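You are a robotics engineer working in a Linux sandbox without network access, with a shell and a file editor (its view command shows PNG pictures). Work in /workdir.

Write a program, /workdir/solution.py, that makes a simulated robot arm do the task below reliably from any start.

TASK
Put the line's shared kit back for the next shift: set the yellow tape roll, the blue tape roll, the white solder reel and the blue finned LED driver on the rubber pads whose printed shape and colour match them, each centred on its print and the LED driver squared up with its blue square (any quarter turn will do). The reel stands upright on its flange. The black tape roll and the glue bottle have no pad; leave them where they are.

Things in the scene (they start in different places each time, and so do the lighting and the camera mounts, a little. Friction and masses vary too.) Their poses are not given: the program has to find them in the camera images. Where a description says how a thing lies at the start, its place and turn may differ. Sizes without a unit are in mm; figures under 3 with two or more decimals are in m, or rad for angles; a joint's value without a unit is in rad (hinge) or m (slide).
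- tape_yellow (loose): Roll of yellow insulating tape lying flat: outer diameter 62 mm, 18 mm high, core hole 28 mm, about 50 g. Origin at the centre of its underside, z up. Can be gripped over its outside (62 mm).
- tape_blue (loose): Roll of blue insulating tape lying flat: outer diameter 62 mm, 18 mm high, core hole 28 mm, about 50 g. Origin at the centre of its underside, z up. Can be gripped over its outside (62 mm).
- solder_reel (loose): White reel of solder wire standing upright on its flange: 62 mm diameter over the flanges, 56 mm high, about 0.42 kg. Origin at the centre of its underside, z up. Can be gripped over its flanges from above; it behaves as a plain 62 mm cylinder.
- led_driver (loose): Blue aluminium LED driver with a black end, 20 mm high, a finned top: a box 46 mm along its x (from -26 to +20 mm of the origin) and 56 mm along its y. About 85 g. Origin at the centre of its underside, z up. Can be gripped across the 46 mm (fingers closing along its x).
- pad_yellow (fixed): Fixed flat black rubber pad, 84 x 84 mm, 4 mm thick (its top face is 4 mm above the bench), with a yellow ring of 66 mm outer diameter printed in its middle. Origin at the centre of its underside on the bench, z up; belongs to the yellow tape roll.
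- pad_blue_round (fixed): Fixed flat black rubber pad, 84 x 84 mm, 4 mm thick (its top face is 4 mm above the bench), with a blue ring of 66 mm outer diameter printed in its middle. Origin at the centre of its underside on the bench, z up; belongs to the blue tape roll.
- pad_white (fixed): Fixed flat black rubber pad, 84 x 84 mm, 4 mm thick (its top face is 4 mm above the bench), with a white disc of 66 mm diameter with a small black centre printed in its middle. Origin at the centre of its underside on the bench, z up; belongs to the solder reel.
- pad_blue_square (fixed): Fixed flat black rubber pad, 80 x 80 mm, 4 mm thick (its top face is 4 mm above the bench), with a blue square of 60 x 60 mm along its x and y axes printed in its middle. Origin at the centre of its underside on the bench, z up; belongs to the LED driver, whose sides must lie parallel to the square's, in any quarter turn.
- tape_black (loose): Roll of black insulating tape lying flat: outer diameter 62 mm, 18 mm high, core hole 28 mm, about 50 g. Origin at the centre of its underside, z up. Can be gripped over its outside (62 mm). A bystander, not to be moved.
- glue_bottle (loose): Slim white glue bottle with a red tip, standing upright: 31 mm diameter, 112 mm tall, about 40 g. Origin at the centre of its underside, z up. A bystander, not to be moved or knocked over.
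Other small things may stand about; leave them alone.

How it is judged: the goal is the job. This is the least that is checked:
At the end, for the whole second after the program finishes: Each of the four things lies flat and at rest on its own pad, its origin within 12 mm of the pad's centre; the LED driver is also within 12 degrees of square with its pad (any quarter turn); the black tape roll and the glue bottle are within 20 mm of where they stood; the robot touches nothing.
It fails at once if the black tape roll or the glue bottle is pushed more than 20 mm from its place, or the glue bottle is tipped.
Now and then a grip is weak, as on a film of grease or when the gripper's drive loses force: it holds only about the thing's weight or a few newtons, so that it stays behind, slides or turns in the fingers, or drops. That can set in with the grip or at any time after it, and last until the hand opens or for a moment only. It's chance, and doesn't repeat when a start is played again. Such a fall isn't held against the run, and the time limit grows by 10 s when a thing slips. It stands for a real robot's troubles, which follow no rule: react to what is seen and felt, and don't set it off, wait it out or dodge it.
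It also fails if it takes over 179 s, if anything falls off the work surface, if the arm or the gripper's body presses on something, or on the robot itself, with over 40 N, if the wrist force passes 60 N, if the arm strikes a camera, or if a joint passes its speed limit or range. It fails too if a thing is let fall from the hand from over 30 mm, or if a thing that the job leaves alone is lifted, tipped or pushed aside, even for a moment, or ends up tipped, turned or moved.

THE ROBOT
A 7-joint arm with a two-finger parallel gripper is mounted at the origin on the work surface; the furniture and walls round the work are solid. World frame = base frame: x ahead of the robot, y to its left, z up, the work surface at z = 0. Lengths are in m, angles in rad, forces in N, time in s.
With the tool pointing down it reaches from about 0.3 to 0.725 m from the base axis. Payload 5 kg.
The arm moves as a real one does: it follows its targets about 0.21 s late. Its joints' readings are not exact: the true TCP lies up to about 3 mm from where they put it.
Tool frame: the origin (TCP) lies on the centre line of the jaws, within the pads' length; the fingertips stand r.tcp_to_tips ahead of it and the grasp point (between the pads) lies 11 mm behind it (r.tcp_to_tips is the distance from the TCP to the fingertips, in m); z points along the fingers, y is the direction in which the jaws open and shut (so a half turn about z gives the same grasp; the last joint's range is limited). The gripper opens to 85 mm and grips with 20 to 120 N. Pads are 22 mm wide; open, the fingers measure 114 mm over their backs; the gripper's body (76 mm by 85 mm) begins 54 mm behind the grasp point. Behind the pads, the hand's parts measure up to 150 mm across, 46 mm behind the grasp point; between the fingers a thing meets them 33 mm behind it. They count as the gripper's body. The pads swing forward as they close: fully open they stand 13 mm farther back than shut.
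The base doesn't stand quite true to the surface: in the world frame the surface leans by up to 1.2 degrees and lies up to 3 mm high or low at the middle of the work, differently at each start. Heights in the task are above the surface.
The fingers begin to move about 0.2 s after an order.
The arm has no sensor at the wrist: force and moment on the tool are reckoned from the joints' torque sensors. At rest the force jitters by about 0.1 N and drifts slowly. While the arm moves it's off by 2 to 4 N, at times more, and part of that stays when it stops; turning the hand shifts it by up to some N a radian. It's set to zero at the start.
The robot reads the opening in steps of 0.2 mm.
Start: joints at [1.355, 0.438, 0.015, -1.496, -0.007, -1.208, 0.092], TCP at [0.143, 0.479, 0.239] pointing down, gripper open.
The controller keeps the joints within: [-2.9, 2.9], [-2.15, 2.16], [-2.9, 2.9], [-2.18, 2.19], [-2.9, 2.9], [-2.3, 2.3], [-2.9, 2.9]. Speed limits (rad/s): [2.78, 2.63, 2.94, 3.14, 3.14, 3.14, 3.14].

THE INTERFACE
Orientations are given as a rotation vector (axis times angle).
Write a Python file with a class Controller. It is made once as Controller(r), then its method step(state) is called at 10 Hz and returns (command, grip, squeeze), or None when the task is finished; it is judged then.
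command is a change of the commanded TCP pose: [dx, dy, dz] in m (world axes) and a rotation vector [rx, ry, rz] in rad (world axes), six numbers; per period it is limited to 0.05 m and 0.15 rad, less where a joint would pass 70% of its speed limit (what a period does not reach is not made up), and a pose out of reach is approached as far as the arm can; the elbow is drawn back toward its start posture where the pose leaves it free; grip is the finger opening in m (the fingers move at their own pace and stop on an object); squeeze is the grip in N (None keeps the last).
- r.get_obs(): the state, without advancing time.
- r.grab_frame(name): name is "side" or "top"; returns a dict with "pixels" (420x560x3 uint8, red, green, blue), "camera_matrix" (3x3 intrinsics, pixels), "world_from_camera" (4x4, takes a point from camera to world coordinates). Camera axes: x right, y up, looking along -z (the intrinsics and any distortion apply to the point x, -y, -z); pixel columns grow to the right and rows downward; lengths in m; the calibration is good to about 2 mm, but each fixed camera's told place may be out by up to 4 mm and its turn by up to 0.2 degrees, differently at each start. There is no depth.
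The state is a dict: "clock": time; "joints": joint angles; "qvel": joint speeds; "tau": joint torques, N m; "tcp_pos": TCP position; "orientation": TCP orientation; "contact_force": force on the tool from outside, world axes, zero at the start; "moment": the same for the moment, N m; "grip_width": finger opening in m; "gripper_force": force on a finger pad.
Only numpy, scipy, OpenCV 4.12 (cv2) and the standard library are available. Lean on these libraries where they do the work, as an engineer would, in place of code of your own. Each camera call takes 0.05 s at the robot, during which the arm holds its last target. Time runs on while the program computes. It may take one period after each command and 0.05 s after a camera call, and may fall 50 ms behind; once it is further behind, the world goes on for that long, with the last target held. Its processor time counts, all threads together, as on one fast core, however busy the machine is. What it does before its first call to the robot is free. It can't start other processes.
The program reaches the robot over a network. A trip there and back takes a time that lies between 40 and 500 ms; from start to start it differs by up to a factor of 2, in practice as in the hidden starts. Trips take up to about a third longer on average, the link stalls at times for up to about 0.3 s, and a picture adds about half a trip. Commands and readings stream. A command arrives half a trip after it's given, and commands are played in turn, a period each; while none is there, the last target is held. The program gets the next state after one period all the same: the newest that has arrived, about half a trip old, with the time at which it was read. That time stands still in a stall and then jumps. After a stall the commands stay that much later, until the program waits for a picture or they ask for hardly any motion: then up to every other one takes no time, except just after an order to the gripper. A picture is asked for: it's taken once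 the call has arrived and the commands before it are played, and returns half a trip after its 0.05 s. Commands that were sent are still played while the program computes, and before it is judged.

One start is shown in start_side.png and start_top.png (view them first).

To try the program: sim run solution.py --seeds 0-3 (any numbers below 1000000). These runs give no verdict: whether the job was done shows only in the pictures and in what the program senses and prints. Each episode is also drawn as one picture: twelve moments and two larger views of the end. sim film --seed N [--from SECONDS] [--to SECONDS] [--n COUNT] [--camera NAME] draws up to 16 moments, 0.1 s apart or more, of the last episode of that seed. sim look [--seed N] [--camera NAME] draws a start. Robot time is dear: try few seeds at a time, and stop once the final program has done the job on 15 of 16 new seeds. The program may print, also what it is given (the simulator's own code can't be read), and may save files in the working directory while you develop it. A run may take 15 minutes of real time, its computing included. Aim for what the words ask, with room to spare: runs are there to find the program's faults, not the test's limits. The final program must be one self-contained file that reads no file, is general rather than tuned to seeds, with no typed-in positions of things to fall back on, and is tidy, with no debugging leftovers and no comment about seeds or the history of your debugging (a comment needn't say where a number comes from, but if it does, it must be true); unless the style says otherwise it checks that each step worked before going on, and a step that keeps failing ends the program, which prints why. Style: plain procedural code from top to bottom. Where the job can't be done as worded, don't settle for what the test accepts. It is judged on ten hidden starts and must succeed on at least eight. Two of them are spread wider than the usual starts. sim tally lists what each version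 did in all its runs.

View /workdir/start_side.png

View /workdir/start_top.png

```bash
cd /workdir; ls -la; sim --help; sim run --help; sim look --help; sim film --help; nproc; python3 -c "import cv2,scipy,numpy;print(cv2.__version__,scipy.__version__,numpy.__version__)"
```

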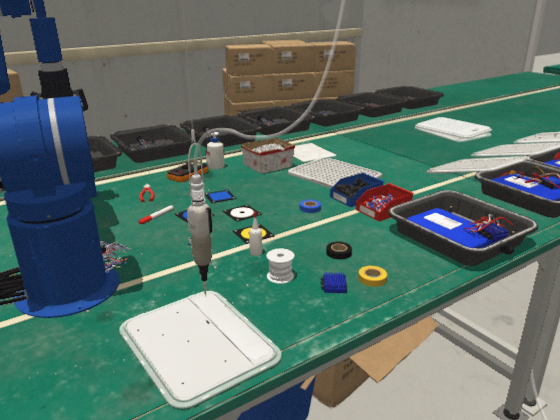

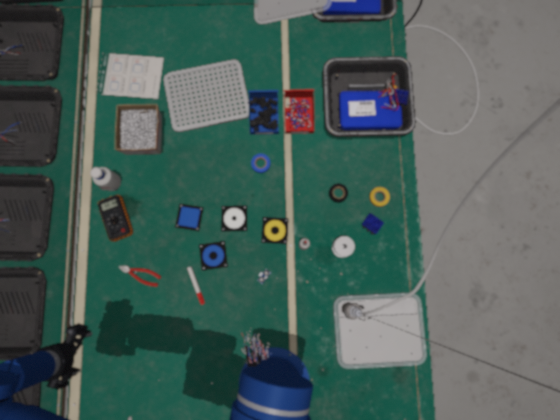

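```text
total 652
drwxr-xr-x  3 agent agent   4096 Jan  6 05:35 .
drwxr-xr-x 23 root  root    4096 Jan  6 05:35 ..
drwxr-xr-x  2 agent agent   4096 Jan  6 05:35 pics
-rw-r--r--  1 agent agent 387787 Jan  1  1970 start_side.png
-rw-r--r--  1 agent agent 262436 Jan  1  1970 start_top.png
usage: sim [-h] {run,look,film,tally} ...

positional arguments:
  {run,look,film,tally}

options:
  -h, --help            show this help message and exit
usage: sim run [-h] [--seeds SEEDS] [--film] program

positional arguments:
  program

options:
  -h, --help     show this help message and exit
  --seeds SEEDS
  --film
usage: sim look [-h] [--seed SEED] [--camera CAMERA]

options:
  -h, --help       show this help message and exit
  --seed SEED
  --camera CAMERA
usage: sim film [-h] [--seed SEED] [--from START] [--to STOP] [--n N]
                [--camera CAMERA]

options:
  -h, --help       show this help message and exit
  --seed SEED
  --from START
  --to STOP
  --n N
  --camera CAMERA
4
4.12.0 1.16.1 2.3.5
```

```bash
cd /workdir; for s in 0 1 2 3 4 5; do sim look --seed $s --camera top; done; sim look --seed 0; ls -la pics; sim tally
```

```bash
cd /workdir; mkdir -p dev; cat > dev/probe.py <<'E'
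import numpy as np, pickle, time, os
class Controller:
    def __init__(s,r):
        s.r=r
        print([a for a in dir(r) if not a.startswith('_')], r.tcp_to_tips)
    def step(s,st):
        print(st)
        d={n:s.r.grab_frame(n) for n in('top','side')}
        for n in d: print(n,d[n].keys(),d[n]['camera_matrix'],d[n]['world_from_camera'])
        print(s.r.get_obs()['clock'])
        pickle.dump(d,open('/workdir/dev/f_%d.pkl'%time.time_ns(),'wb'))
        return None
E
sim run dev/probe.py --seeds 0; ls dev pics
```

```text
picture: /workdir/pics/look_1.png
picture: /workdir/pics/look_2.png
picture: /workdir/pics/look_3.png
picture: /workdir/pics/look_4.png
picture: /workdir/pics/look_5.png
picture: /workdir/pics/look_6.png
picture: /workdir/pics/look_7.png
total 1936
drwxr-xr-x 2 agent agent   4096 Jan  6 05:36 .
drwxr-xr-x 3 agent agent   4096 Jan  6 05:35 ..
-rw-r--r-- 1 agent agent 261899 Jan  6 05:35 look_1.png
-rw-r--r-- 1 agent agent 261757 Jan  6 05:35 look_2.png
-rw-r--r-- 1 agent agent 264776 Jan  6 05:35 look_3.png
-rw-r--r-- 1 agent agent 263016 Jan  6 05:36 look_4.png
-rw-r--r-- 1 agent agent 264193 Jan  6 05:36 look_5.png
-rw-r--r-- 1 agent agent 265667 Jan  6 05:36 look_6.png
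-rw-r--r-- 1 agent agent 383259 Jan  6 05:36 look_7.png
no runs yet
```

```text
seed 0: ran (1.74 s)
  peaks (forces smoothed over 0.04 s; joint_speed as a share of its limit): {'wrist_N': 0.03, 'joint_speed': 0.0}
  printed:
    ['Unreachable', 'get_obs', 'grab_frame', 'tcp_to_tips'] 0.008
    {'clock': 0.0, 'joints': array([ 1.3552835 ,  0.43813584,  0.01511833, -1.49680306, -0.006715  ,
           -1.2080378 ,  0.09173005]), 'qvel': array([-5.03174005e-04, -4.63236053e-04, -8.12823427e-04,  7.88466980e-05,
            5.03972116e-04,  9.78183653e-04,  1.05303517e-04]), 'tau': array([ 1.08922278e-02, -7.18283007e+01, -3.62329541e+00,  2.59714797e+01,
           -1.11699211e+00, -4.00403413e-02,  5.19711897e-03]), 'tcp_pos': array([0.14319918, 0.47866512, 0.23877666]), 'orientation': array([ 2.51913476e+00,  1.87579888e+00, -1.70302405e-03]), 'contact_force': array([0., 0., 0.]), 'moment': array([-0.00287144, -0.00185735, -0.0043191 ]), 'gripper_force': 0.0, 'grip_width': 0.08547}
    top dict_keys(['pixels', 'camera_matrix', 'world_from_camera']) [[423.53860089   0.         279.93867659]
     [  0.         423.53860089 209.2270017 ]
     [  0.           0.           1.        ]] [[ 0.00402738  0.98623934 -0.16527474  0.31198763]
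     [-0.99995402  0.00253355 -0.00924833 -0.02193251]
     [-0.00870233  0.16530439  0.9862042   1.34439964]
     [ 0.          0.          0.          1.        ]]
    side dict_keys(['pixels', 'camera_matrix', 'world_from_camera']) [[500.84639145   0.         275.77215587]
     [  0.         500.84639145 209.83160524]
     [  0.           0.           1.        ]] [[ 0.82385358  0.2563631  -0.50551285 -0.1482936 ]
     [-0.56616685  0.32997563 -0.75536162 -1.02873093]
     [-0.02683993  0.90851199  0.41699589  0.58798107]
     [ 0.          0.          0.          1.        ]]
    0.3833
1 run
dev:
f_1799213781463551055.pkl
probe.py

pics:
look_1.png
look_2.png
look_3.png
look_4.png
look_5.png
look_6.png
look_7.png
```

```bash
cd /workdir; python3 -c "
import cv2,numpy as np
ims=[cv2.resize(cv2.imread('pics/look_%d.png'%i)[90:350,130:450],None,fx=2,fy=2,interpolation=cv2.INTER_CUBIC) for i in range(1,7)]
cv2.imwrite('dev/m.png',np.vstack([np.hstack(ims[:3]),np.hstack(ims[3:])]))
cv2.imwrite('dev/s.png',cv2.resize(cv2.imread('pics/look_7.png'),None,fx=3,fy=3,interpolation=cv2.INTER_CUBIC))
"
```

View /workdir/dev/m.png

View /workdir/dev/s.png

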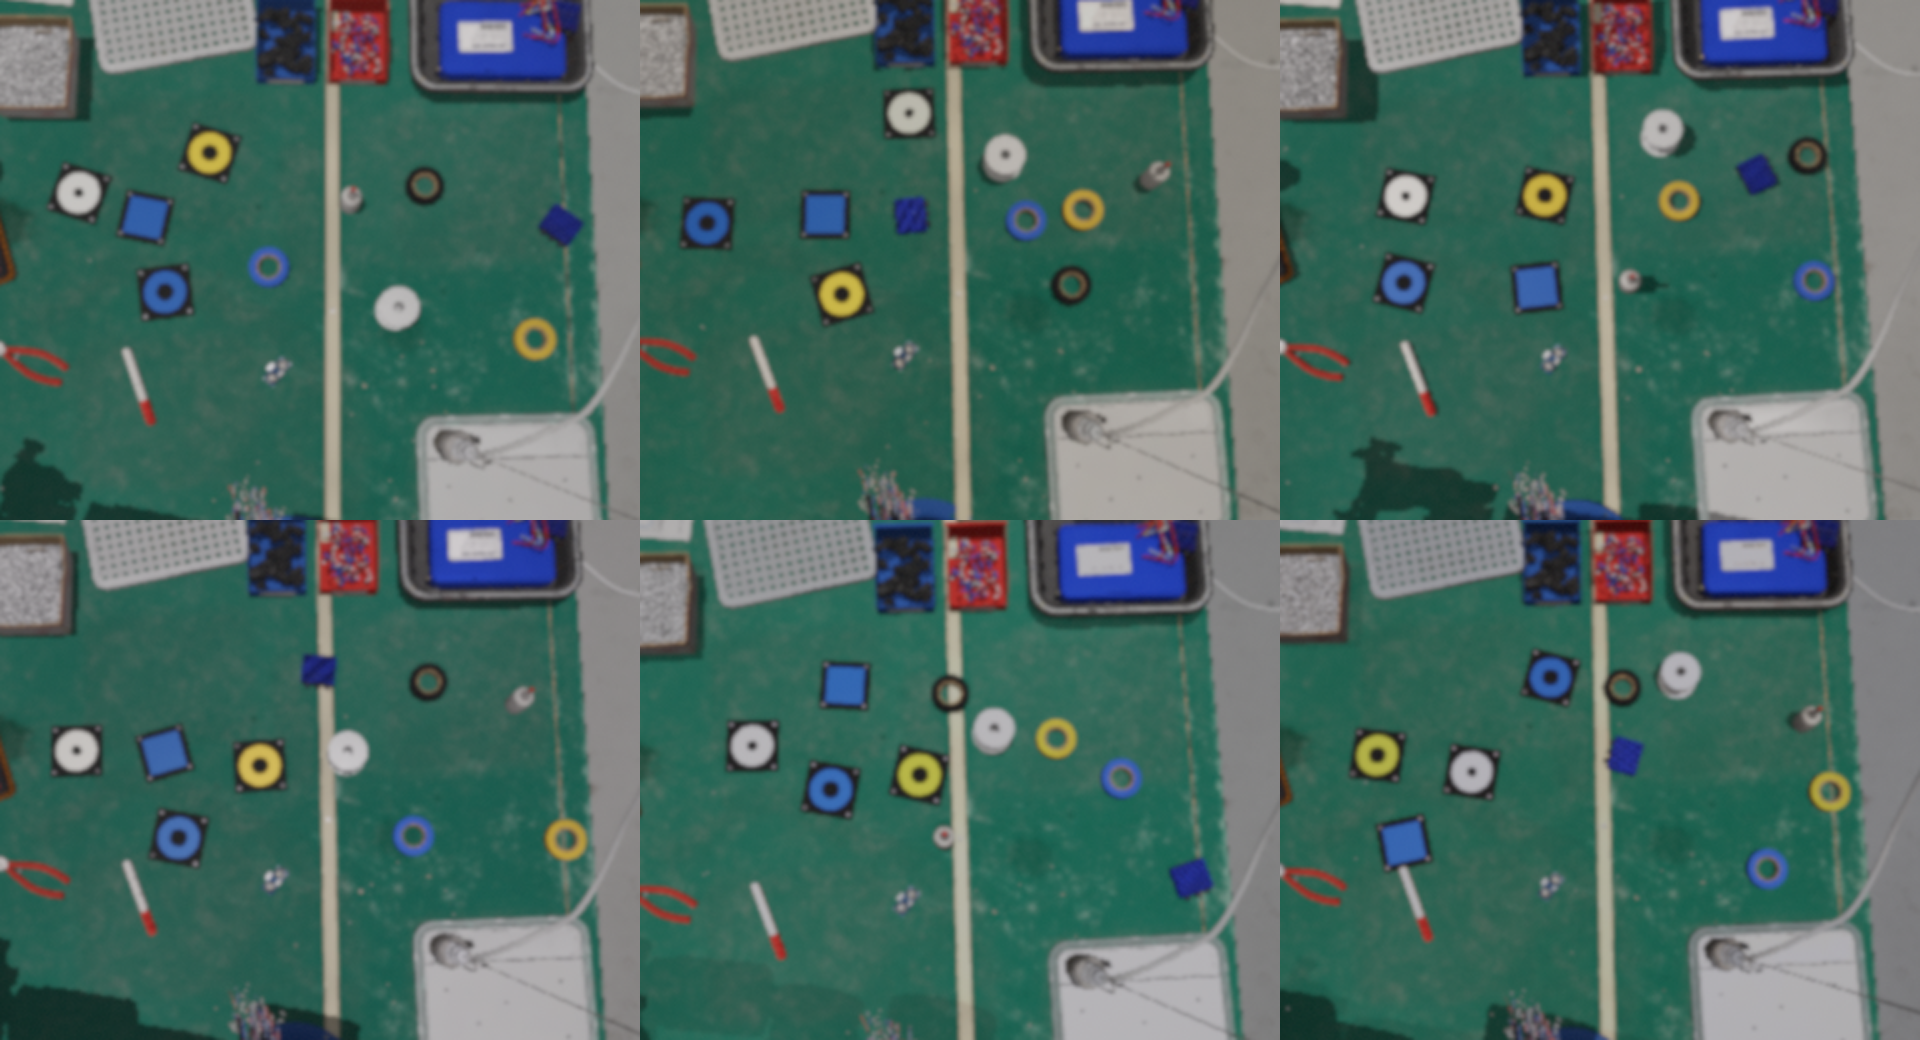

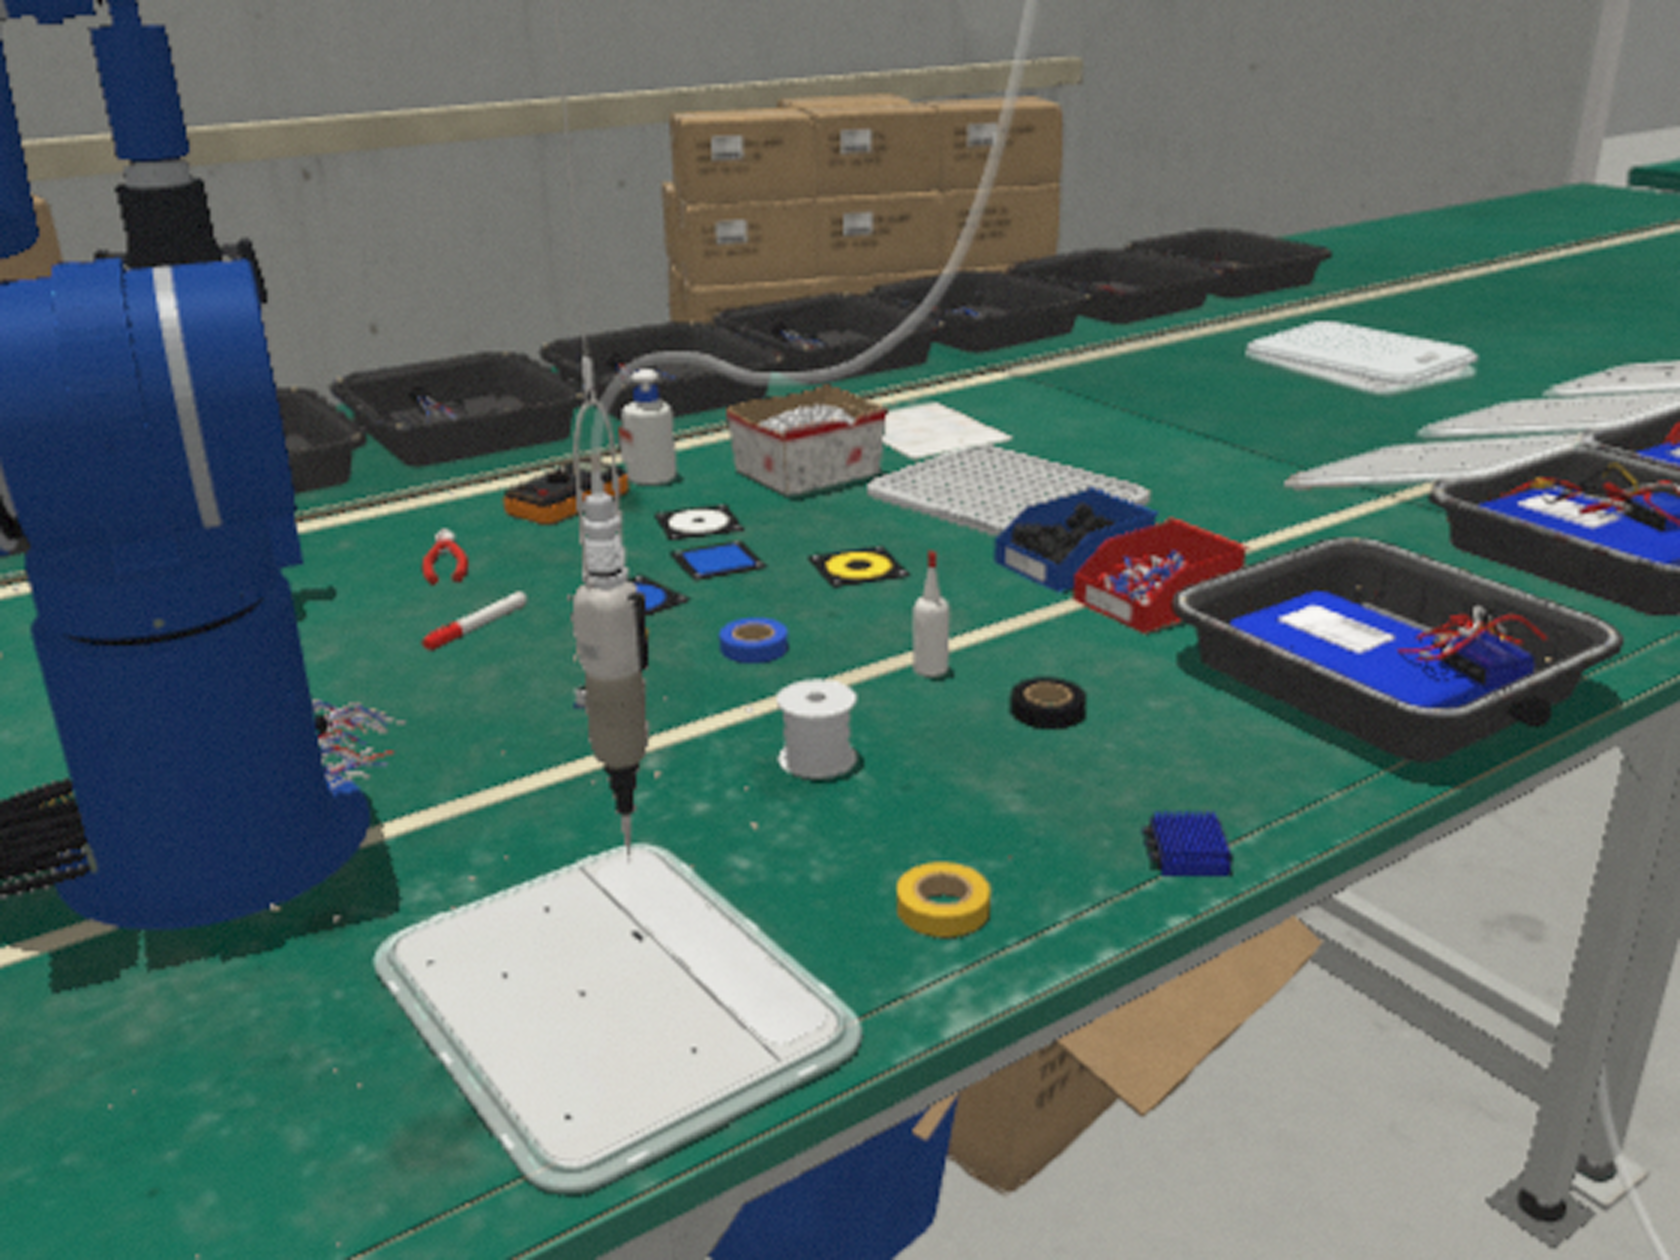

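```bash
cd /workdir; cat > dev/probe2.py <<'E'
import numpy as np, pickle, time
from scipy.spatial.transform import Rotation as R
class Controller:
    def __init__(s,r):
        s.r=r; s.log=[]; s.g=s.run(); s.grip=0.085
    def step(s,st):
        s.st=st
        try: c=next(s.g)
        except StopIteration:
            pickle.dump(s.log,open('/workdir/dev/log2.pkl','wb')); return None
        s.p=s.p+c[:3]
        s.log.append((s.p.copy(),s.grip,st))
        return c,s.grip,40
    def mv(s,p,n,dyaw=0):
        d=np.r_[np.array(p)-s.p,0,0,dyaw]; t=np.linspace(0,1,n+1); u=np.diff(t*t*(3-2*t))
        for k in u: yield d*k
    def wait(s,n):
        for i in range(n): yield np.zeros(6)
    def run(s):
        s.p=s.st['tcp_pos'].copy()
        yield from s.mv([0.39,0.06,0.2],18,-1.28)
        yield from s.wait(10)
        for g,z in((0.085,0.012),(0.062,0.02),(0.046,0.022),(0.0,0.024)):
            s.grip=g
            yield from s.mv([0.39,0.06,z],15 if g==0.085 else 5)
            yield from s.wait(12)
            f0=s.st['contact_force'][2]
            while s.st['contact_force'][2]-f0<12 and s.p[2]>-0.02:
                yield np.array([0,0,-0.0003,0,0,0])
            yield from s.wait(10)
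            yield from s.mv(s.p+[0,0,0.02],6)
            yield from s.wait(4)
E
sim run dev/probe2.py --seeds 0; python3 -c "
import pickle,numpy as np
np.set_printoptions(precision=2,suppress=True,linewidth=200)
L=pickle.load(open('dev/log2.pkl','rb'))
for i,(p,g,s) in enumerate(L):
  if i<60 or s['contact_force'][2]>3 or i%5==0: print(i,round(s['clock'],2),p*1e3,s['tcp_pos']*1e3,s['contact_force'],round(s['grip_width']*1e3,1),round(s['gripper_force'],1),round(abs(s['qvel']).max(),3))
"
```

```bash
cd /workdir; mkdir -p dev/looks; for s in $(seq 0 39); do p=$(sim look --seed $s --camera top | awk '{print $2}'); mv $p dev/looks/top_$s.png; done; python3 -c "
import cv2,numpy as np
ims=[cv2.imread('dev/looks/top_%d.png'%i)[90:350,130:450] for i in range(6,36)]
cv2.imwrite('dev/m.png',np.vstack([np.hstack(ims[i:i+6]) for i in range(0,30,6)]))"
```

View /workdir/dev/m.png

```text
seed 0: stopped at 29.13 s: the force at the wrist passed 60 N (29.13 s)
  peaks (forces smoothed over 0.04 s; joint_speed as a share of its limit): {'wrist_N': 60.23, 'joint_speed': 0.29}
seed 0 drawn, picture: /workdir/pics/film_2_0.png
1 run
Traceback (most recent call last):
  File "<string>", line 4, in <module>
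    L=pickle.load(open('dev/log2.pkl','rb'))
                  ~~~~^^^^^^^^^^^^^^^^^^^^^
FileNotFoundError: [Errno 2] No such file or directory: 'dev/log2.pkl'
```

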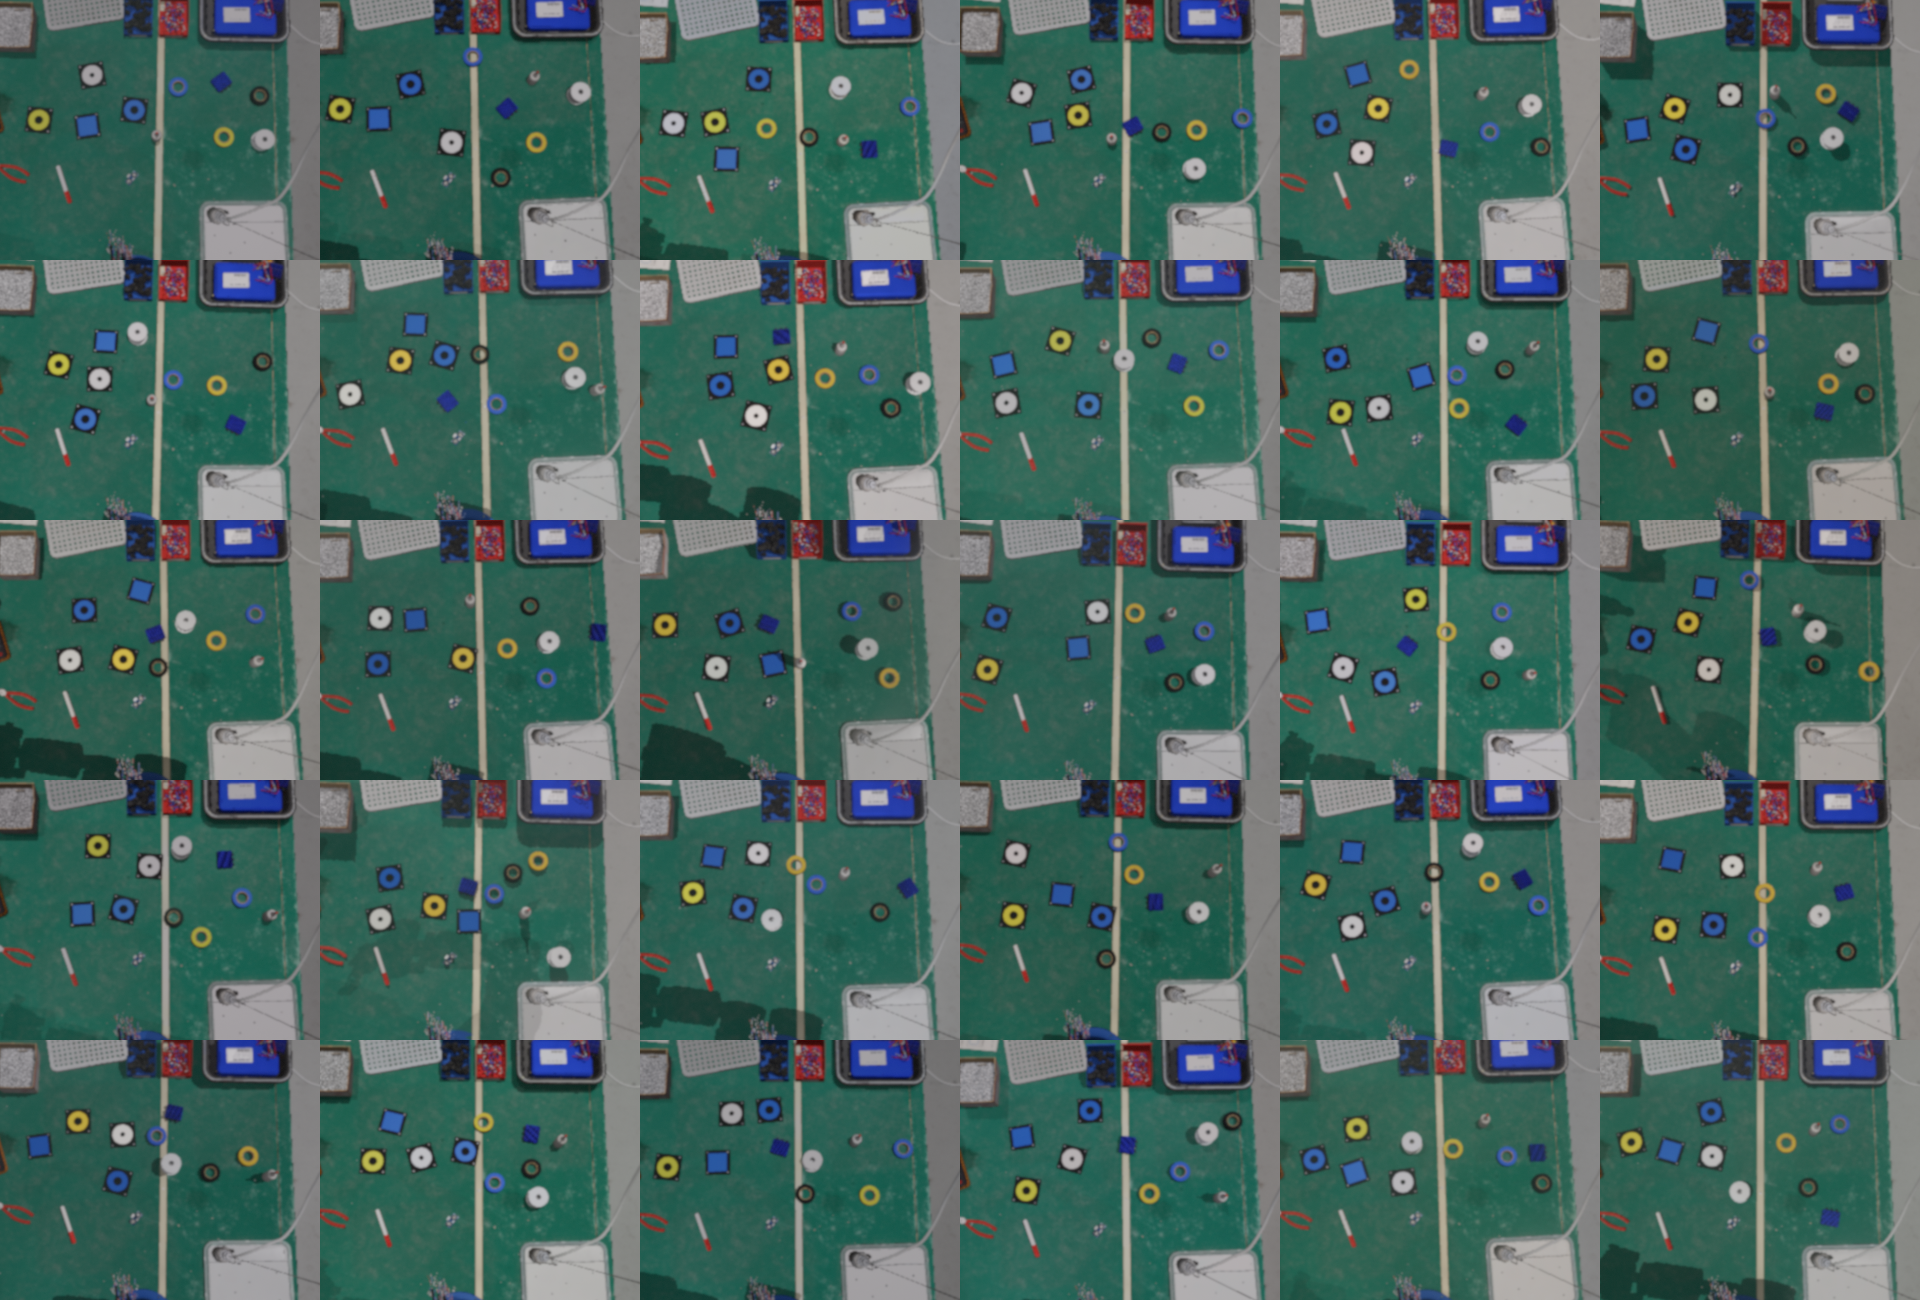

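```bash
cd /workdir; python3 - <<'E'
s=open('dev/probe2.py').read()
s=s.replace("        return c,s.grip,40","        if len(s.log)%5==0: pickle.dump(s.log,open('/workdir/dev/log2.pkl','wb'))\n        return c,s.grip,40")
s=s.replace("-f0<12","-f0<4").replace("-0.0003","-0.0002").replace("((0.085,0.012),(0.062,0.02),(0.046,0.022),(0.0,0.024))","((0.085,0.008),(0.062,0.014),(0.046,0.016),(0.0,0.018))")
open('dev/probe2.py','w').write(s)
E
sim run dev/probe2.py --seeds 0; python3 -c "
import pickle,numpy as np
np.set_printoptions(precision=2,suppress=True,linewidth=200)
L=pickle.load(open('dev/log2.pkl','rb'))
for i,(p,g,s) in enumerate(L):
  if i<56 or s['contact_force'][2]>4 or i%5==0: print(i,round(s['clock'],2),p*1e3,s['tcp_pos']*1e3,s['contact_force'],round(s['grip_width']*1e3,1),round(s['gripper_force'],1),round(abs(s['qvel']).max(),3))
"
```

View /workdir/pics/film_2_0.png

```text
seed 0: ran (38.99 s)
  peaks (forces smoothed over 0.04 s; joint_speed as a share of its limit): {'wrist_N': 38.44, 'joint_speed': 0.29}
seed 0 drawn, picture: /workdir/pics/film_3_0.png
1 run
0 0.0 [145.4  474.93 238.43] [143.2  478.67 238.78] [0. 0. 0.] 85.5 0.0 0.001
1 0.04 [151.66 464.31 237.45] [143.18 478.69 238.77] [ 0.09 -0.04  0.03] 85.5 0.0 0.0
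2 0.14 [161.48 447.65 235.9 ] [143.22 478.67 238.79] [ 0.07 -0.02 -0.  ] 85.5 0.0 0.0
3 0.24 [174.35 425.83 233.88] [143.2  478.67 238.8 ] [-0.12 -0.01 -0.4 ] 85.5 0.0 0.009
4 0.34 [189.75 399.7  231.46] [144.06 476.08 238.73] [-1.81  0.42 -1.15] 85.0 0.0 0.177
5 0.44 [207.18 370.12 228.72] [149.74 465.17 237.1 ] [-1.14  0.62 -1.26] 85.0 0.0 0.332
6 0.54 [226.14 337.96 225.74] [160.88 447.89 235.99] [-1.59 -0.91 -0.36] 85.0 0.0 0.379
7 0.64 [246.12 304.08 222.61] [173.39 428.49 234.95] [0.01 0.82 0.29] 85.0 0.0 0.423
8 0.74 [266.6  269.33 219.39] [187.54 405.11 232.9 ] [-0.68  0.5  -0.59] 85.0 0.0 0.467
9 0.84 [287.08 234.59 216.17] [204.28 377.31 230.4 ] [ 0.59 -0.62 -1.37] 85.0 0.0 0.464
10 0.94 [307.06 200.7  213.03] [223.04 346.48 227.83] [ 1.36 -0.9  -0.04] 85.0 0.0 0.434
11 1.04 [326.01 168.54 210.05] [242.83 313.78 225.03] [ 0.25 -0.08 -0.6 ] 85.0 0.0 0.496
12 1.14 [343.45 138.97 207.31] [263.07 280.01 222.01] [ 1.93 -1.15 -0.77] 85.0 0.0 0.595
13 1.24 [358.85 112.84 204.89] [283.34 245.99 218.93] [ 1.38 -0.64 -0.45] 85.0 0.0 0.687
14 1.35 [371.72  91.01 202.87] [305.04 210.26 217.51] [ 2.33 -2.39 -1.06] 85.0 0.0 0.763
15 1.44 [381.54  74.36 201.33] [322.25 180.92 216.04] [ 4.62 -2.2   0.5 ] 85.0 0.0 0.794
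16 1.55 [387.8   63.73 200.35] [337.69 146.55 211.18] [ 3.04 -2.34 -1.48] 85.0 0.0 0.783
17 1.64 [390.  60. 200.] [350.97 121.82 208.28] [ 4.83 -3.14 -0.5 ] 85.0 0.0 0.731
18 1.75 [390.  60. 200.] [365.27  97.45 206.08] [ 2.67 -2.77 -2.07] 85.0 0.0 0.619
19 1.84 [390.  60. 200.] [374.45  81.07 204.48] [ 2.29 -3.65 -1.1 ] 85.0 0.0 0.489
20 1.94 [390.  60. 200.] [381.17  67.43 203.44] [ 3.71 -3.2  -0.62] 85.0 0.0 0.322
21 2.04 [390.  60. 200.] [384.9   59.   203.25] [ 3.53 -3.72 -1.57] 85.0 0.0 0.171
22 2.14 [390.  60. 200.] [386.95  58.86 202.61] [ 3.33 -3.56 -2.42] 85.0 0.0 0.14
23 2.25 [390.  60. 200.] [388.18  61.99 201.34] [ 2.14 -3.57 -0.35] 85.0 0.0 0.135
24 2.34 [390.  60. 200.] [389.48  62.39 200.69] [ 2.96 -3.46 -1.4 ] 85.0 0.0 0.092
25 2.44 [390.  60. 200.] [390.48  61.54 200.21] [ 2.86 -3.6  -0.91] 85.0 0.0 0.077
26 2.54 [390.  60. 200.] [391.52  60.88 199.74] [ 3.14 -4.09 -0.96] 85.0 0.0 0.085
27 2.64 [390.  60. 200.] [391.83  60.79 199.54] [ 4.69 -3.98 -0.66] 85.0 0.0 0.088
28 2.74 [390.    60.   197.55] [390.87  60.62 199.73] [ 3.14 -4.12 -1.4 ] 85.0 0.0 0.079
29 2.85 [390.    60.   190.67] [390.54  60.5  200.4 ] [ 3.12 -4.63 -0.93] 85.0 0.0 0.074
30 2.94 [390.    60.   180.03] [390.56  60.46 200.71] [ 3.98 -4.01 -0.65] 85.0 0.0 0.073
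31 3.04 [390.    60.   166.32] [390.65  60.49 200.06] [ 4.44 -3.02 -0.74] 85.0 0.0 0.075
32 3.15 [390.    60.   150.22] [391.02  60.68 197.41] [ 3.48 -4.91 -1.27] 85.0 0.0 0.146
33 3.24 [390.    60.   132.42] [391.7   60.91 193.53] [ 3.44 -4.08  0.85] 85.0 0.0 0.233
34 3.34 [390.    60.   113.59] [392.21  60.28 184.69] [ 2.62 -3.86  0.06] 85.0 0.0 0.323
35 3.44 [390.    60.    94.41] [392.22  59.15 171.37] [ 2.32 -3.93  0.61] 85.0 0.0 0.401
36 3.54 [390.    60.    75.58] [392.13  59.31 155.81] [ 2.96 -3.63 -0.65] 85.0 0.0 0.461
37 3.64 [390.    60.    57.78] [392.22  59.46 138.88] [ 3.4  -3.68 -1.32] 85.0 0.0 0.501
38 3.74 [390.    60.    41.68] [392.31  59.6  120.81] [ 1.9  -2.86 -0.49] 85.0 0.0 0.523
39 3.85 [390.    60.    27.97] [392.26  59.69 100.52] [ 2.33 -4.67  0.58] 85.0 0.0 0.52
40 3.94 [390.    60.    17.33] [392.15  59.7   83.46] [ 2.78 -3.96 -0.88] 85.0 0.0 0.5
41 4.05 [390.    60.    10.45] [391.95  59.7   64.21] [ 3.   -2.8  -1.27] 85.0 0.0 0.456
42 4.14 [390.  60.   8.] [391.7   59.68  49.32] [ 3.04 -2.42 -0.05] 85.0 0.0 0.405
43 4.24 [390.  60.   8.] [391.39  59.64  35.17] [ 3.63 -4.95 -0.12] 85.0 0.0 0.332
44 4.34 [390.  60.   8.] [390.95  59.71  23.82] [ 1.82 -4.13 -2.06] 85.0 0.0 0.244
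45 4.44 [390.  60.   8.] [390.44  59.92  15.81] [ 3.98 -4.48 -0.9 ] 85.0 0.0 0.145
46 4.54 [390.  60.   8.] [390.21  59.92  11.54] [ 3.17 -3.83  0.21] 85.0 0.0 0.069
47 4.64 [390.  60.   8.] [390.49  60.05  10.12] [ 2.14 -4.24 -0.53] 85.0 0.0 0.032
48 4.73 [390.  60.   8.] [390.79  60.29   9.83] [ 2.5  -3.65 -0.19] 85.0 0.0 0.014
49 4.85 [390.  60.   8.] [390.79  60.47   9.49] [ 2.69 -4.12 -0.6 ] 85.0 0.0 0.007
50 4.94 [390.  60.   8.] [390.54  60.49   9.1 ] [ 2.41 -3.33 -1.25] 85.0 0.0 0.007
51 5.04 [390.  60.   8.] [390.33  60.46   8.78] [ 2.71 -3.88 -0.71] 85.0 0.0 0.005
52 5.14 [390.  60.   8.] [390.18  60.43   8.62] [ 2.58 -4.26 -0.96] 85.0 0.0 0.004
53 5.24 [390.  60.   8.] [390.13  60.5    8.54] [ 2.35 -4.29 -0.46] 85.0 0.0 0.003
54 5.34 [390.  60.   8.] [390.07  60.57   8.5 ] [ 2.38 -4.08 -0.7 ] 85.0 0.0 0.004
55 5.44 [390.   60.    7.8] [390.    60.63   8.44] [ 2.53 -4.57 -0.34] 85.0 0.0 0.003
60 5.94 [390.   60.    6.8] [390.12  60.49   8.18] [ 3.09 -4.17 -1.16] 85.0 0.0 0.006
65 6.44 [390.   60.    5.8] [389.98  60.26   6.97] [ 3.71 -3.38 -0.61] 85.0 0.0 0.006
70 6.94 [390.   60.    4.8] [390.15  60.33   6.16] [ 2.75 -2.63 -0.35] 85.0 0.0 0.007
75 7.44 [390.   60.    3.8] [390.16  60.33   5.17] [ 3.38 -3.68 -1.15] 85.0 0.0 0.006
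80 7.95 [390.   60.    2.8] [390.14  60.34   4.15] [ 4.58 -2.83 -1.03] 85.0 0.0 0.006
85 8.44 [390.   60.    1.8] [390.15  60.29   3.18] [ 3.47 -3.52  0.32] 85.0 0.0 0.006
90 8.94 [390.   60.    0.8] [390.15  60.32   2.16] [ 3.24 -3.55 -0.  ] 85.0 0.0 0.006
95 9.44 [390.   60.   -0.2] [390.15  60.33   1.17] [ 2.71 -3.94  0.07] 85.0 0.0 0.005
100 9.94 [390.   60.   -1.2] [390.15  60.33   0.21] [ 3.19 -5.42  0.88] 85.0 0.0 0.006
105 10.45 [390.   60.   -2.2] [390.14  60.31  -0.81] [ 3.39 -4.39  0.32] 85.0 0.0 0.006
110 10.94 [390.  60.  -3.] [390.16  60.34  -1.73] [ 2.26 -3.28  8.68] 85.0 4.0 0.002
111 11.04 [390.  60.  -3.] [390.17  60.35  -1.79] [ 1.24 -3.11 13.36] 85.0 6.4 0.002
112 11.14 [390.  60.  -3.] [390.21  60.37  -1.84] [-0.29 -3.12 19.16] 85.0 9.4 0.002
113 11.24 [390.  60.  -3.] [390.2   60.37  -1.89] [-1.24 -2.99 23.35] 85.0 11.7 0.001
114 11.34 [390.  60.  -3.] [390.23  60.36  -1.89] [-1.99 -2.91 24.52] 85.0 12.4 0.002
115 11.44 [390.  60.  -3.] [390.22  60.39  -1.9 ] [-2.24 -2.95 25.57] 85.0 12.9 0.002
116 11.54 [390.  60.  -3.] [390.22  60.36  -1.93] [-2.37 -2.8  26.54] 85.0 13.4 0.002
117 11.64 [390.  60.  -3.] [390.25  60.38  -1.92] [-2.75 -2.7  27.6 ] 85.0 13.9 0.002
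118 11.74 [390.  60.  -3.] [390.26  60.39  -1.93] [-3.45 -2.97 28.73] 85.0 14.5 0.019
119 11.84 [390.  60.  -3.] [390.24  60.37  -1.93] [-3.77 -3.03 29.64] 85.0 15.0 0.002
120 11.94 [390.    60.    -1.52] [390.24  60.38  -1.95] [-3.67 -2.79 30.5 ] 85.0 15.4 0.002
121 12.04 [390.    60.     2.19] [390.27  60.4   -1.94] [-3.93 -2.96 31.22] 85.0 15.9 0.002
122 12.14 [390.  60.   7.] [390.3   60.4   -1.94] [-4.03 -2.89 32.11] 85.0 16.3 0.002
123 12.24 [390.    60.    11.81] [390.27  60.36  -1.96] [-5.39 -1.67 33.18] 85.0 16.7 0.007
124 12.34 [390.    60.    15.52] [390.29  60.3   -1.95] [-6.35  1.11 33.96] 85.0 17.0 0.009
125 12.44 [390.  60.  17.] [390.18  60.21  -1.64] [ 1.35 -0.01  2.12] 85.0 1.5 0.065
130 12.94 [390.    60.    16.69] [388.29  59.81  16.38] [ 3.32 -5.04 -0.38] 85.0 0.0 0.024
135 13.44 [390.  60.  14.] [389.62  60.32  16.93] [ 3.19 -4.3  -0.28] 64.7 0.0 0.001
140 13.95 [390.  60.  14.] [391.3   60.42  16.69] [ 1.62 -2.98  0.32] 62.0 0.0 0.016
145 14.45 [390.  60.  14.] [390.95  60.47  14.76] [ 3.03 -4.57 -0.33] 62.0 0.0 0.007
150 14.94 [390.   60.   13.2] [391.24  60.16  14.77] [ 3.06 -4.61 -0.96] 62.0 0.0 0.003
155 15.44 [390.   60.   12.2] [390.34  60.34  13.67] [ 2.33 -4.83 -0.88] 62.0 0.0 0.022
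160 15.94 [390.   60.   11.2] [389.8   60.61  12.46] [ 2.52 -2.66 -0.95] 62.0 0.0 0.005
165 16.4 [390.   60.   10.2] [390.18  60.09  11.74] [ 1.79 -3.36 -0.36] 62.0 0.0 0.006
170 16.94 [390.   60.    9.2] [390.09  60.34  10.57] [ 3.46 -4.42 -1.8 ] 62.0 0.0 0.013
175 17.44 [390.   60.    8.2] [390.07  60.36   9.58] [ 2.81 -5.77 -0.83] 62.0 0.0 0.015
180 17.94 [390.   60.    7.2] [390.43  60.32   8.69] [ 2.44 -4.46 -1.78] 62.0 0.0 0.006
185 18.45 [390.   60.    6.2] [389.79  60.7    7.43] [ 3.2  -5.63 -0.37] 62.0 0.0 0.005
190 18.95 [390.   60.    5.2] [390.23  59.99   6.66] [ 3.74 -5.03 -1.1 ] 62.0 0.0 0.006
195 19.45 [390.   60.    4.2] [390.47  60.64   5.62] [ 2.86 -3.21 -0.17] 62.0 0.6 0.004
196 19.54 [390.   60.    4.2] [390.5   60.61   5.54] [ 2.07 -0.56  8.42] 62.0 4.7 0.001
197 19.64 [390.   60.    4.2] [390.51  60.6    5.51] [ 1.02  0.29 12.65] 62.0 6.7 0.001
198 19.74 [390.   60.    4.2] [390.5   60.61   5.46] [-0.14  1.11 19.19] 62.0 9.9 0.001
199 19.84 [390.   60.    4.2] [390.5   60.59   5.42] [-0.92  1.65 23.28] 62.0 12.0 0.001
200 19.94 [390.   60.    4.2] [390.52  60.6    5.41] [-1.34  1.71 23.98] 62.0 12.3 0.001
201 20.04 [390.   60.    4.2] [390.53  60.61   5.41] [-1.55  1.81 24.36] 62.0 12.4 0.0
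202 20.14 [390.   60.    4.2] [390.54  60.61   5.42] [-1.65  1.82 24.43] 62.0 12.5 0.001
203 20.25 [390.   60.    4.2] [390.51  60.6    5.4 ] [-1.7   1.82 24.42] 62.0 12.5 0.0
204 20.34 [390.   60.    4.2] [390.51  60.57   5.38] [-0.24  3.78 30.83] 62.0 15.6 0.006
205 20.44 [390.   60.    4.2] [390.49  60.56   5.36] [-0.33  3.92 31.73] 62.0 16.0 0.001
206 20.54 [390.    60.     5.68] [390.5   60.56   5.37] [-0.3   3.89 31.77] 62.0 16.0 0.001
207 20.64 [390.    60.     9.39] [390.51  60.56   5.37] [-0.25  3.86 31.71] 62.0 16.0 0.001
208 20.74 [390.   60.   14.2] [390.53  60.73   5.33] [ 0.84 -3.34 34.64] 62.0 17.3 0.005
209 20.84 [390.    60.    19.01] [390.48  60.61   5.31] [-1.32  1.83 37.5 ] 62.0 18.6 0.001
210 20.94 [390.    60.    22.72] [390.49  60.63   5.3 ] [-1.76  2.03 37.56] 62.0 18.7 0.029
215 21.44 [390.   60.   24.2] [388.11  59.86  22.21] [ 2.81 -1.99 -1.96] 62.0 0.0 0.051
220 21.94 [390.  60.  16.] [389.7   60.43  24.15] [ 3.8  -3.22 -2.  ] 54.9 0.0 0.001
225 22.44 [390.  60.  16.] [391.58  58.87  17.99] [ 3.78 -3.13 -0.32] 46.0 0.0 0.02
230 22.94 [390.  60.  16.] [390.46  60.14  16.73] [ 3.6  -2.65 -0.1 ] 46.0 0.0 0.005
235 23.44 [390.   60.   15.4] [390.19  60.32  16.56] [ 3.08 -3.33 -0.07] 46.0 0.0 0.002
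240 23.94 [390.   60.   14.4] [389.99  60.31  15.61] [ 3.25 -3.2  -0.98] 46.0 0.0 0.009
245 24.45 [390.   60.   13.4] [390.1   60.4   14.76] [ 3.55 -4.93 -0.7 ] 46.0 0.0 0.005
250 24.94 [390.   60.   12.4] [390.1   60.42  13.78] [ 2.37 -3.3  -0.41] 46.0 0.0 0.005
255 25.44 [390.   60.   11.4] [390.09  60.42  12.78] [ 3.29 -3.42 -0.72] 46.0 0.0 0.005
260 25.94 [390.   60.   10.4] [390.09  60.4   11.78] [ 3.11 -3.99  0.81] 46.0 0.0 0.005
265 26.44 [390.   60.    9.4] [390.09  60.44  10.78] [ 2.47 -4.83  0.35] 46.0 0.0 0.005
270 26.92 [390.   60.    8.4] [390.1   60.41   9.85] [ 2.42 -5.55 -0.57] 46.0 0.0 0.005
275 27.44 [390.   60.    7.4] [390.2   60.25   8.87] [ 4.14 -4.13 -0.42] 46.0 0.0 0.005
276 27.55 [390.   60.    7.4] [390.18  60.23   8.64] [ 3.13 -3.24  5.93] 46.0 3.1 0.003
277 27.65 [390.   60.    7.4] [390.2   60.24   8.58] [ 1.8  -2.46 12.75] 46.0 6.6 0.001
278 27.74 [390.   60.    7.4] [390.2   60.24   8.56] [ 0.78 -2.46 17.12] 46.0 8.8 0.001
279 27.84 [390.   60.    7.4] [390.22  60.26   8.51] [-0.31 -1.99 22.99] 46.0 11.7 0.001
280 27.94 [390.   60.    7.4] [390.21  60.25   8.51] [-0.84 -2.06 24.06] 46.0 12.2 0.001
281 28.04 [390.   60.    7.4] [390.23  60.27   8.51] [-1.08 -2.19 24.63] 46.0 12.4 0.001
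282 28.14 [390.   60.    7.4] [390.23  60.28   8.49] [-1.19 -2.16 24.98] 46.0 12.6 0.001
283 28.24 [390.   60.    7.4] [390.21  60.29   8.49] [-1.32 -2.27 25.25] 46.0 12.8 0.001
284 28.34 [390.   60.    7.4] [390.24  60.29   8.49] [-1.31 -2.29 25.72] 46.0 13.0 0.001
285 28.42 [390.   60.    7.4] [390.21  60.27   8.48] [-1.37 -2.3  25.95] 46.0 13.1 0.0
286 28.42 [390.    60.     8.88] [390.21  60.27   8.48] [-1.37 -2.3  25.95] 46.0 13.1 0.0
287 28.42 [390.    60.    12.59] [390.21  60.27   8.48] [-1.37 -2.3  25.95] 46.0 13.1 0.0
288 28.75 [390.   60.   17.4] [390.22  60.26   8.48] [-1.34 -2.36 26.91] 46.0 13.6 0.001
289 28.85 [390.    60.    22.21] [390.23  60.28   8.48] [-1.35 -2.27 26.95] 46.0 13.6 0.001
290 28.94 [390.    60.    25.92] [390.21  60.29   8.48] [-1.35 -2.31 27.04] 46.0 13.6 0.001
291 29.05 [390.   60.   27.4] [390.26  60.25   8.49] [-1.54 -1.42 26.83] 46.0 13.7 0.02
295 29.44 [390.   60.   27.4] [387.72  60.45  23.52] [ 3.31 -4.01 -0.68] 46.0 0.0 0.088
300 29.95 [390.  60.  18.] [389.77  60.5   27.37] [ 2.75 -2.68 -1.4 ] 45.4 0.0 0.0
305 30.45 [390.  60.  18.] [391.83  58.87  20.43] [ 4.2  -3.94 -0.7 ] 0.0 0.0 0.028
310 30.94 [390.  60.  18.] [390.52  60.03  18.79] [ 3.25 -3.75  1.31] 0.0 0.0 0.002
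315 31.43 [390.   60.   17.4] [390.17  60.83  18.5 ] [ 4.08 -4.04 -0.08] 0.0 0.0 0.001
320 31.94 [390.   60.   16.4] [389.96  60.32  17.59] [ 4.68 -4.09 -0.21] 0.0 0.0 0.007
325 32.44 [390.   60.   15.4] [390.16  59.87  16.91] [ 3.89 -3.36 -0.32] 0.0 0.0 0.006
330 32.94 [390.   60.   14.4] [390.12  60.49  15.78] [ 1.82 -4.66  1.12] 0.0 0.0 0.005
335 33.44 [390.   60.   13.4] [390.16  59.98  14.88] [ 3.49 -3.8   1.02] 0.0 0.0 0.006
340 33.94 [390.   60.   12.4] [390.12  60.57  13.77] [ 3.14 -4.08  0.19] 0.0 0.0 0.005
345 34.44 [390.   60.   11.4] [390.19  60.08  12.88] [ 3.73 -4.65 -0.17] 0.0 0.0 0.006
350 34.94 [390.   60.   10.4] [390.12  60.68  11.73] [ 4.08 -4.23 -0.37] 0.0 0.0 0.005
355 35.44 [390.   60.    9.4] [390.12  60.37  10.82] [ 3.13 -4.36 -1.25] 0.0 0.0 0.006
356 35.54 [390.   60.    9.4] [390.12  60.31  10.68] [ 2.25 -2.54  6.56] 0.0 3.7 0.001
357 35.63 [390.   60.    9.4] [390.11  60.3   10.63] [ 1.19 -1.69 11.99] 0.0 6.5 0.001
358 35.74 [390.   60.    9.4] [390.13  60.3   10.61] [-0.23 -0.83 18.98] 0.0 9.9 0.001
359 35.85 [390.   60.    9.4] [390.12  60.28  10.59] [-1.45 -0.33 24.74] 0.0 12.7 0.001
360 35.95 [390.   60.    9.4] [390.14  60.28  10.57] [-1.77 -0.23 25.67] 0.0 13.1 0.0
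361 36.04 [390.   60.    9.4] [390.13  60.29  10.57] [-1.93 -0.2  26.48] 0.0 13.5 0.001
362 36.15 [390.   60.    9.4] [390.13  60.29  10.57] [-2.   -0.17 26.62] 0.0 13.5 0.001
363 36.24 [390.   60.    9.4] [390.1   60.29  10.56] [-1.97 -0.17 26.66] 0.0 13.5 0.001
364 36.34 [390.   60.    9.4] [390.12  60.31  10.57] [-2.01 -0.11 26.6 ] 0.0 13.6 0.001
365 36.44 [390.   60.    9.4] [390.14  60.28  10.57] [-2.07 -0.1  26.62] 0.0 13.6 0.0
366 36.53 [390.    60.    10.88] [390.13  60.28  10.57] [-2.03 -0.07 26.64] 0.0 13.6 0.001
367 36.64 [390.    60.    14.59] [390.13  60.28  10.56] [-2.12 -0.08 26.64] 0.0 13.6 0.001
368 36.74 [390.   60.   19.4] [390.13  60.3   10.57] [-2.18 -0.05 26.63] 0.0 13.6 0.001
369 36.84 [390.    60.    24.21] [390.15  60.29  10.58] [-2.12 -0.09 26.72] 0.0 13.6 0.001
370 36.94 [390.    60.    27.92] [390.13  60.29  10.57] [-2.06 -0.01 26.73] 0.0 13.6 0.001
371 37.04 [390.   60.   29.4] [390.11  60.31  10.69] [ 1.98 -2.69  5.7 ] 0.0 3.4 0.029
375 37.44 [390.   60.   29.4] [388.74  60.56  27.37] [ 4.09 -4.07 -0.53] 0.0 0.0 0.053
```

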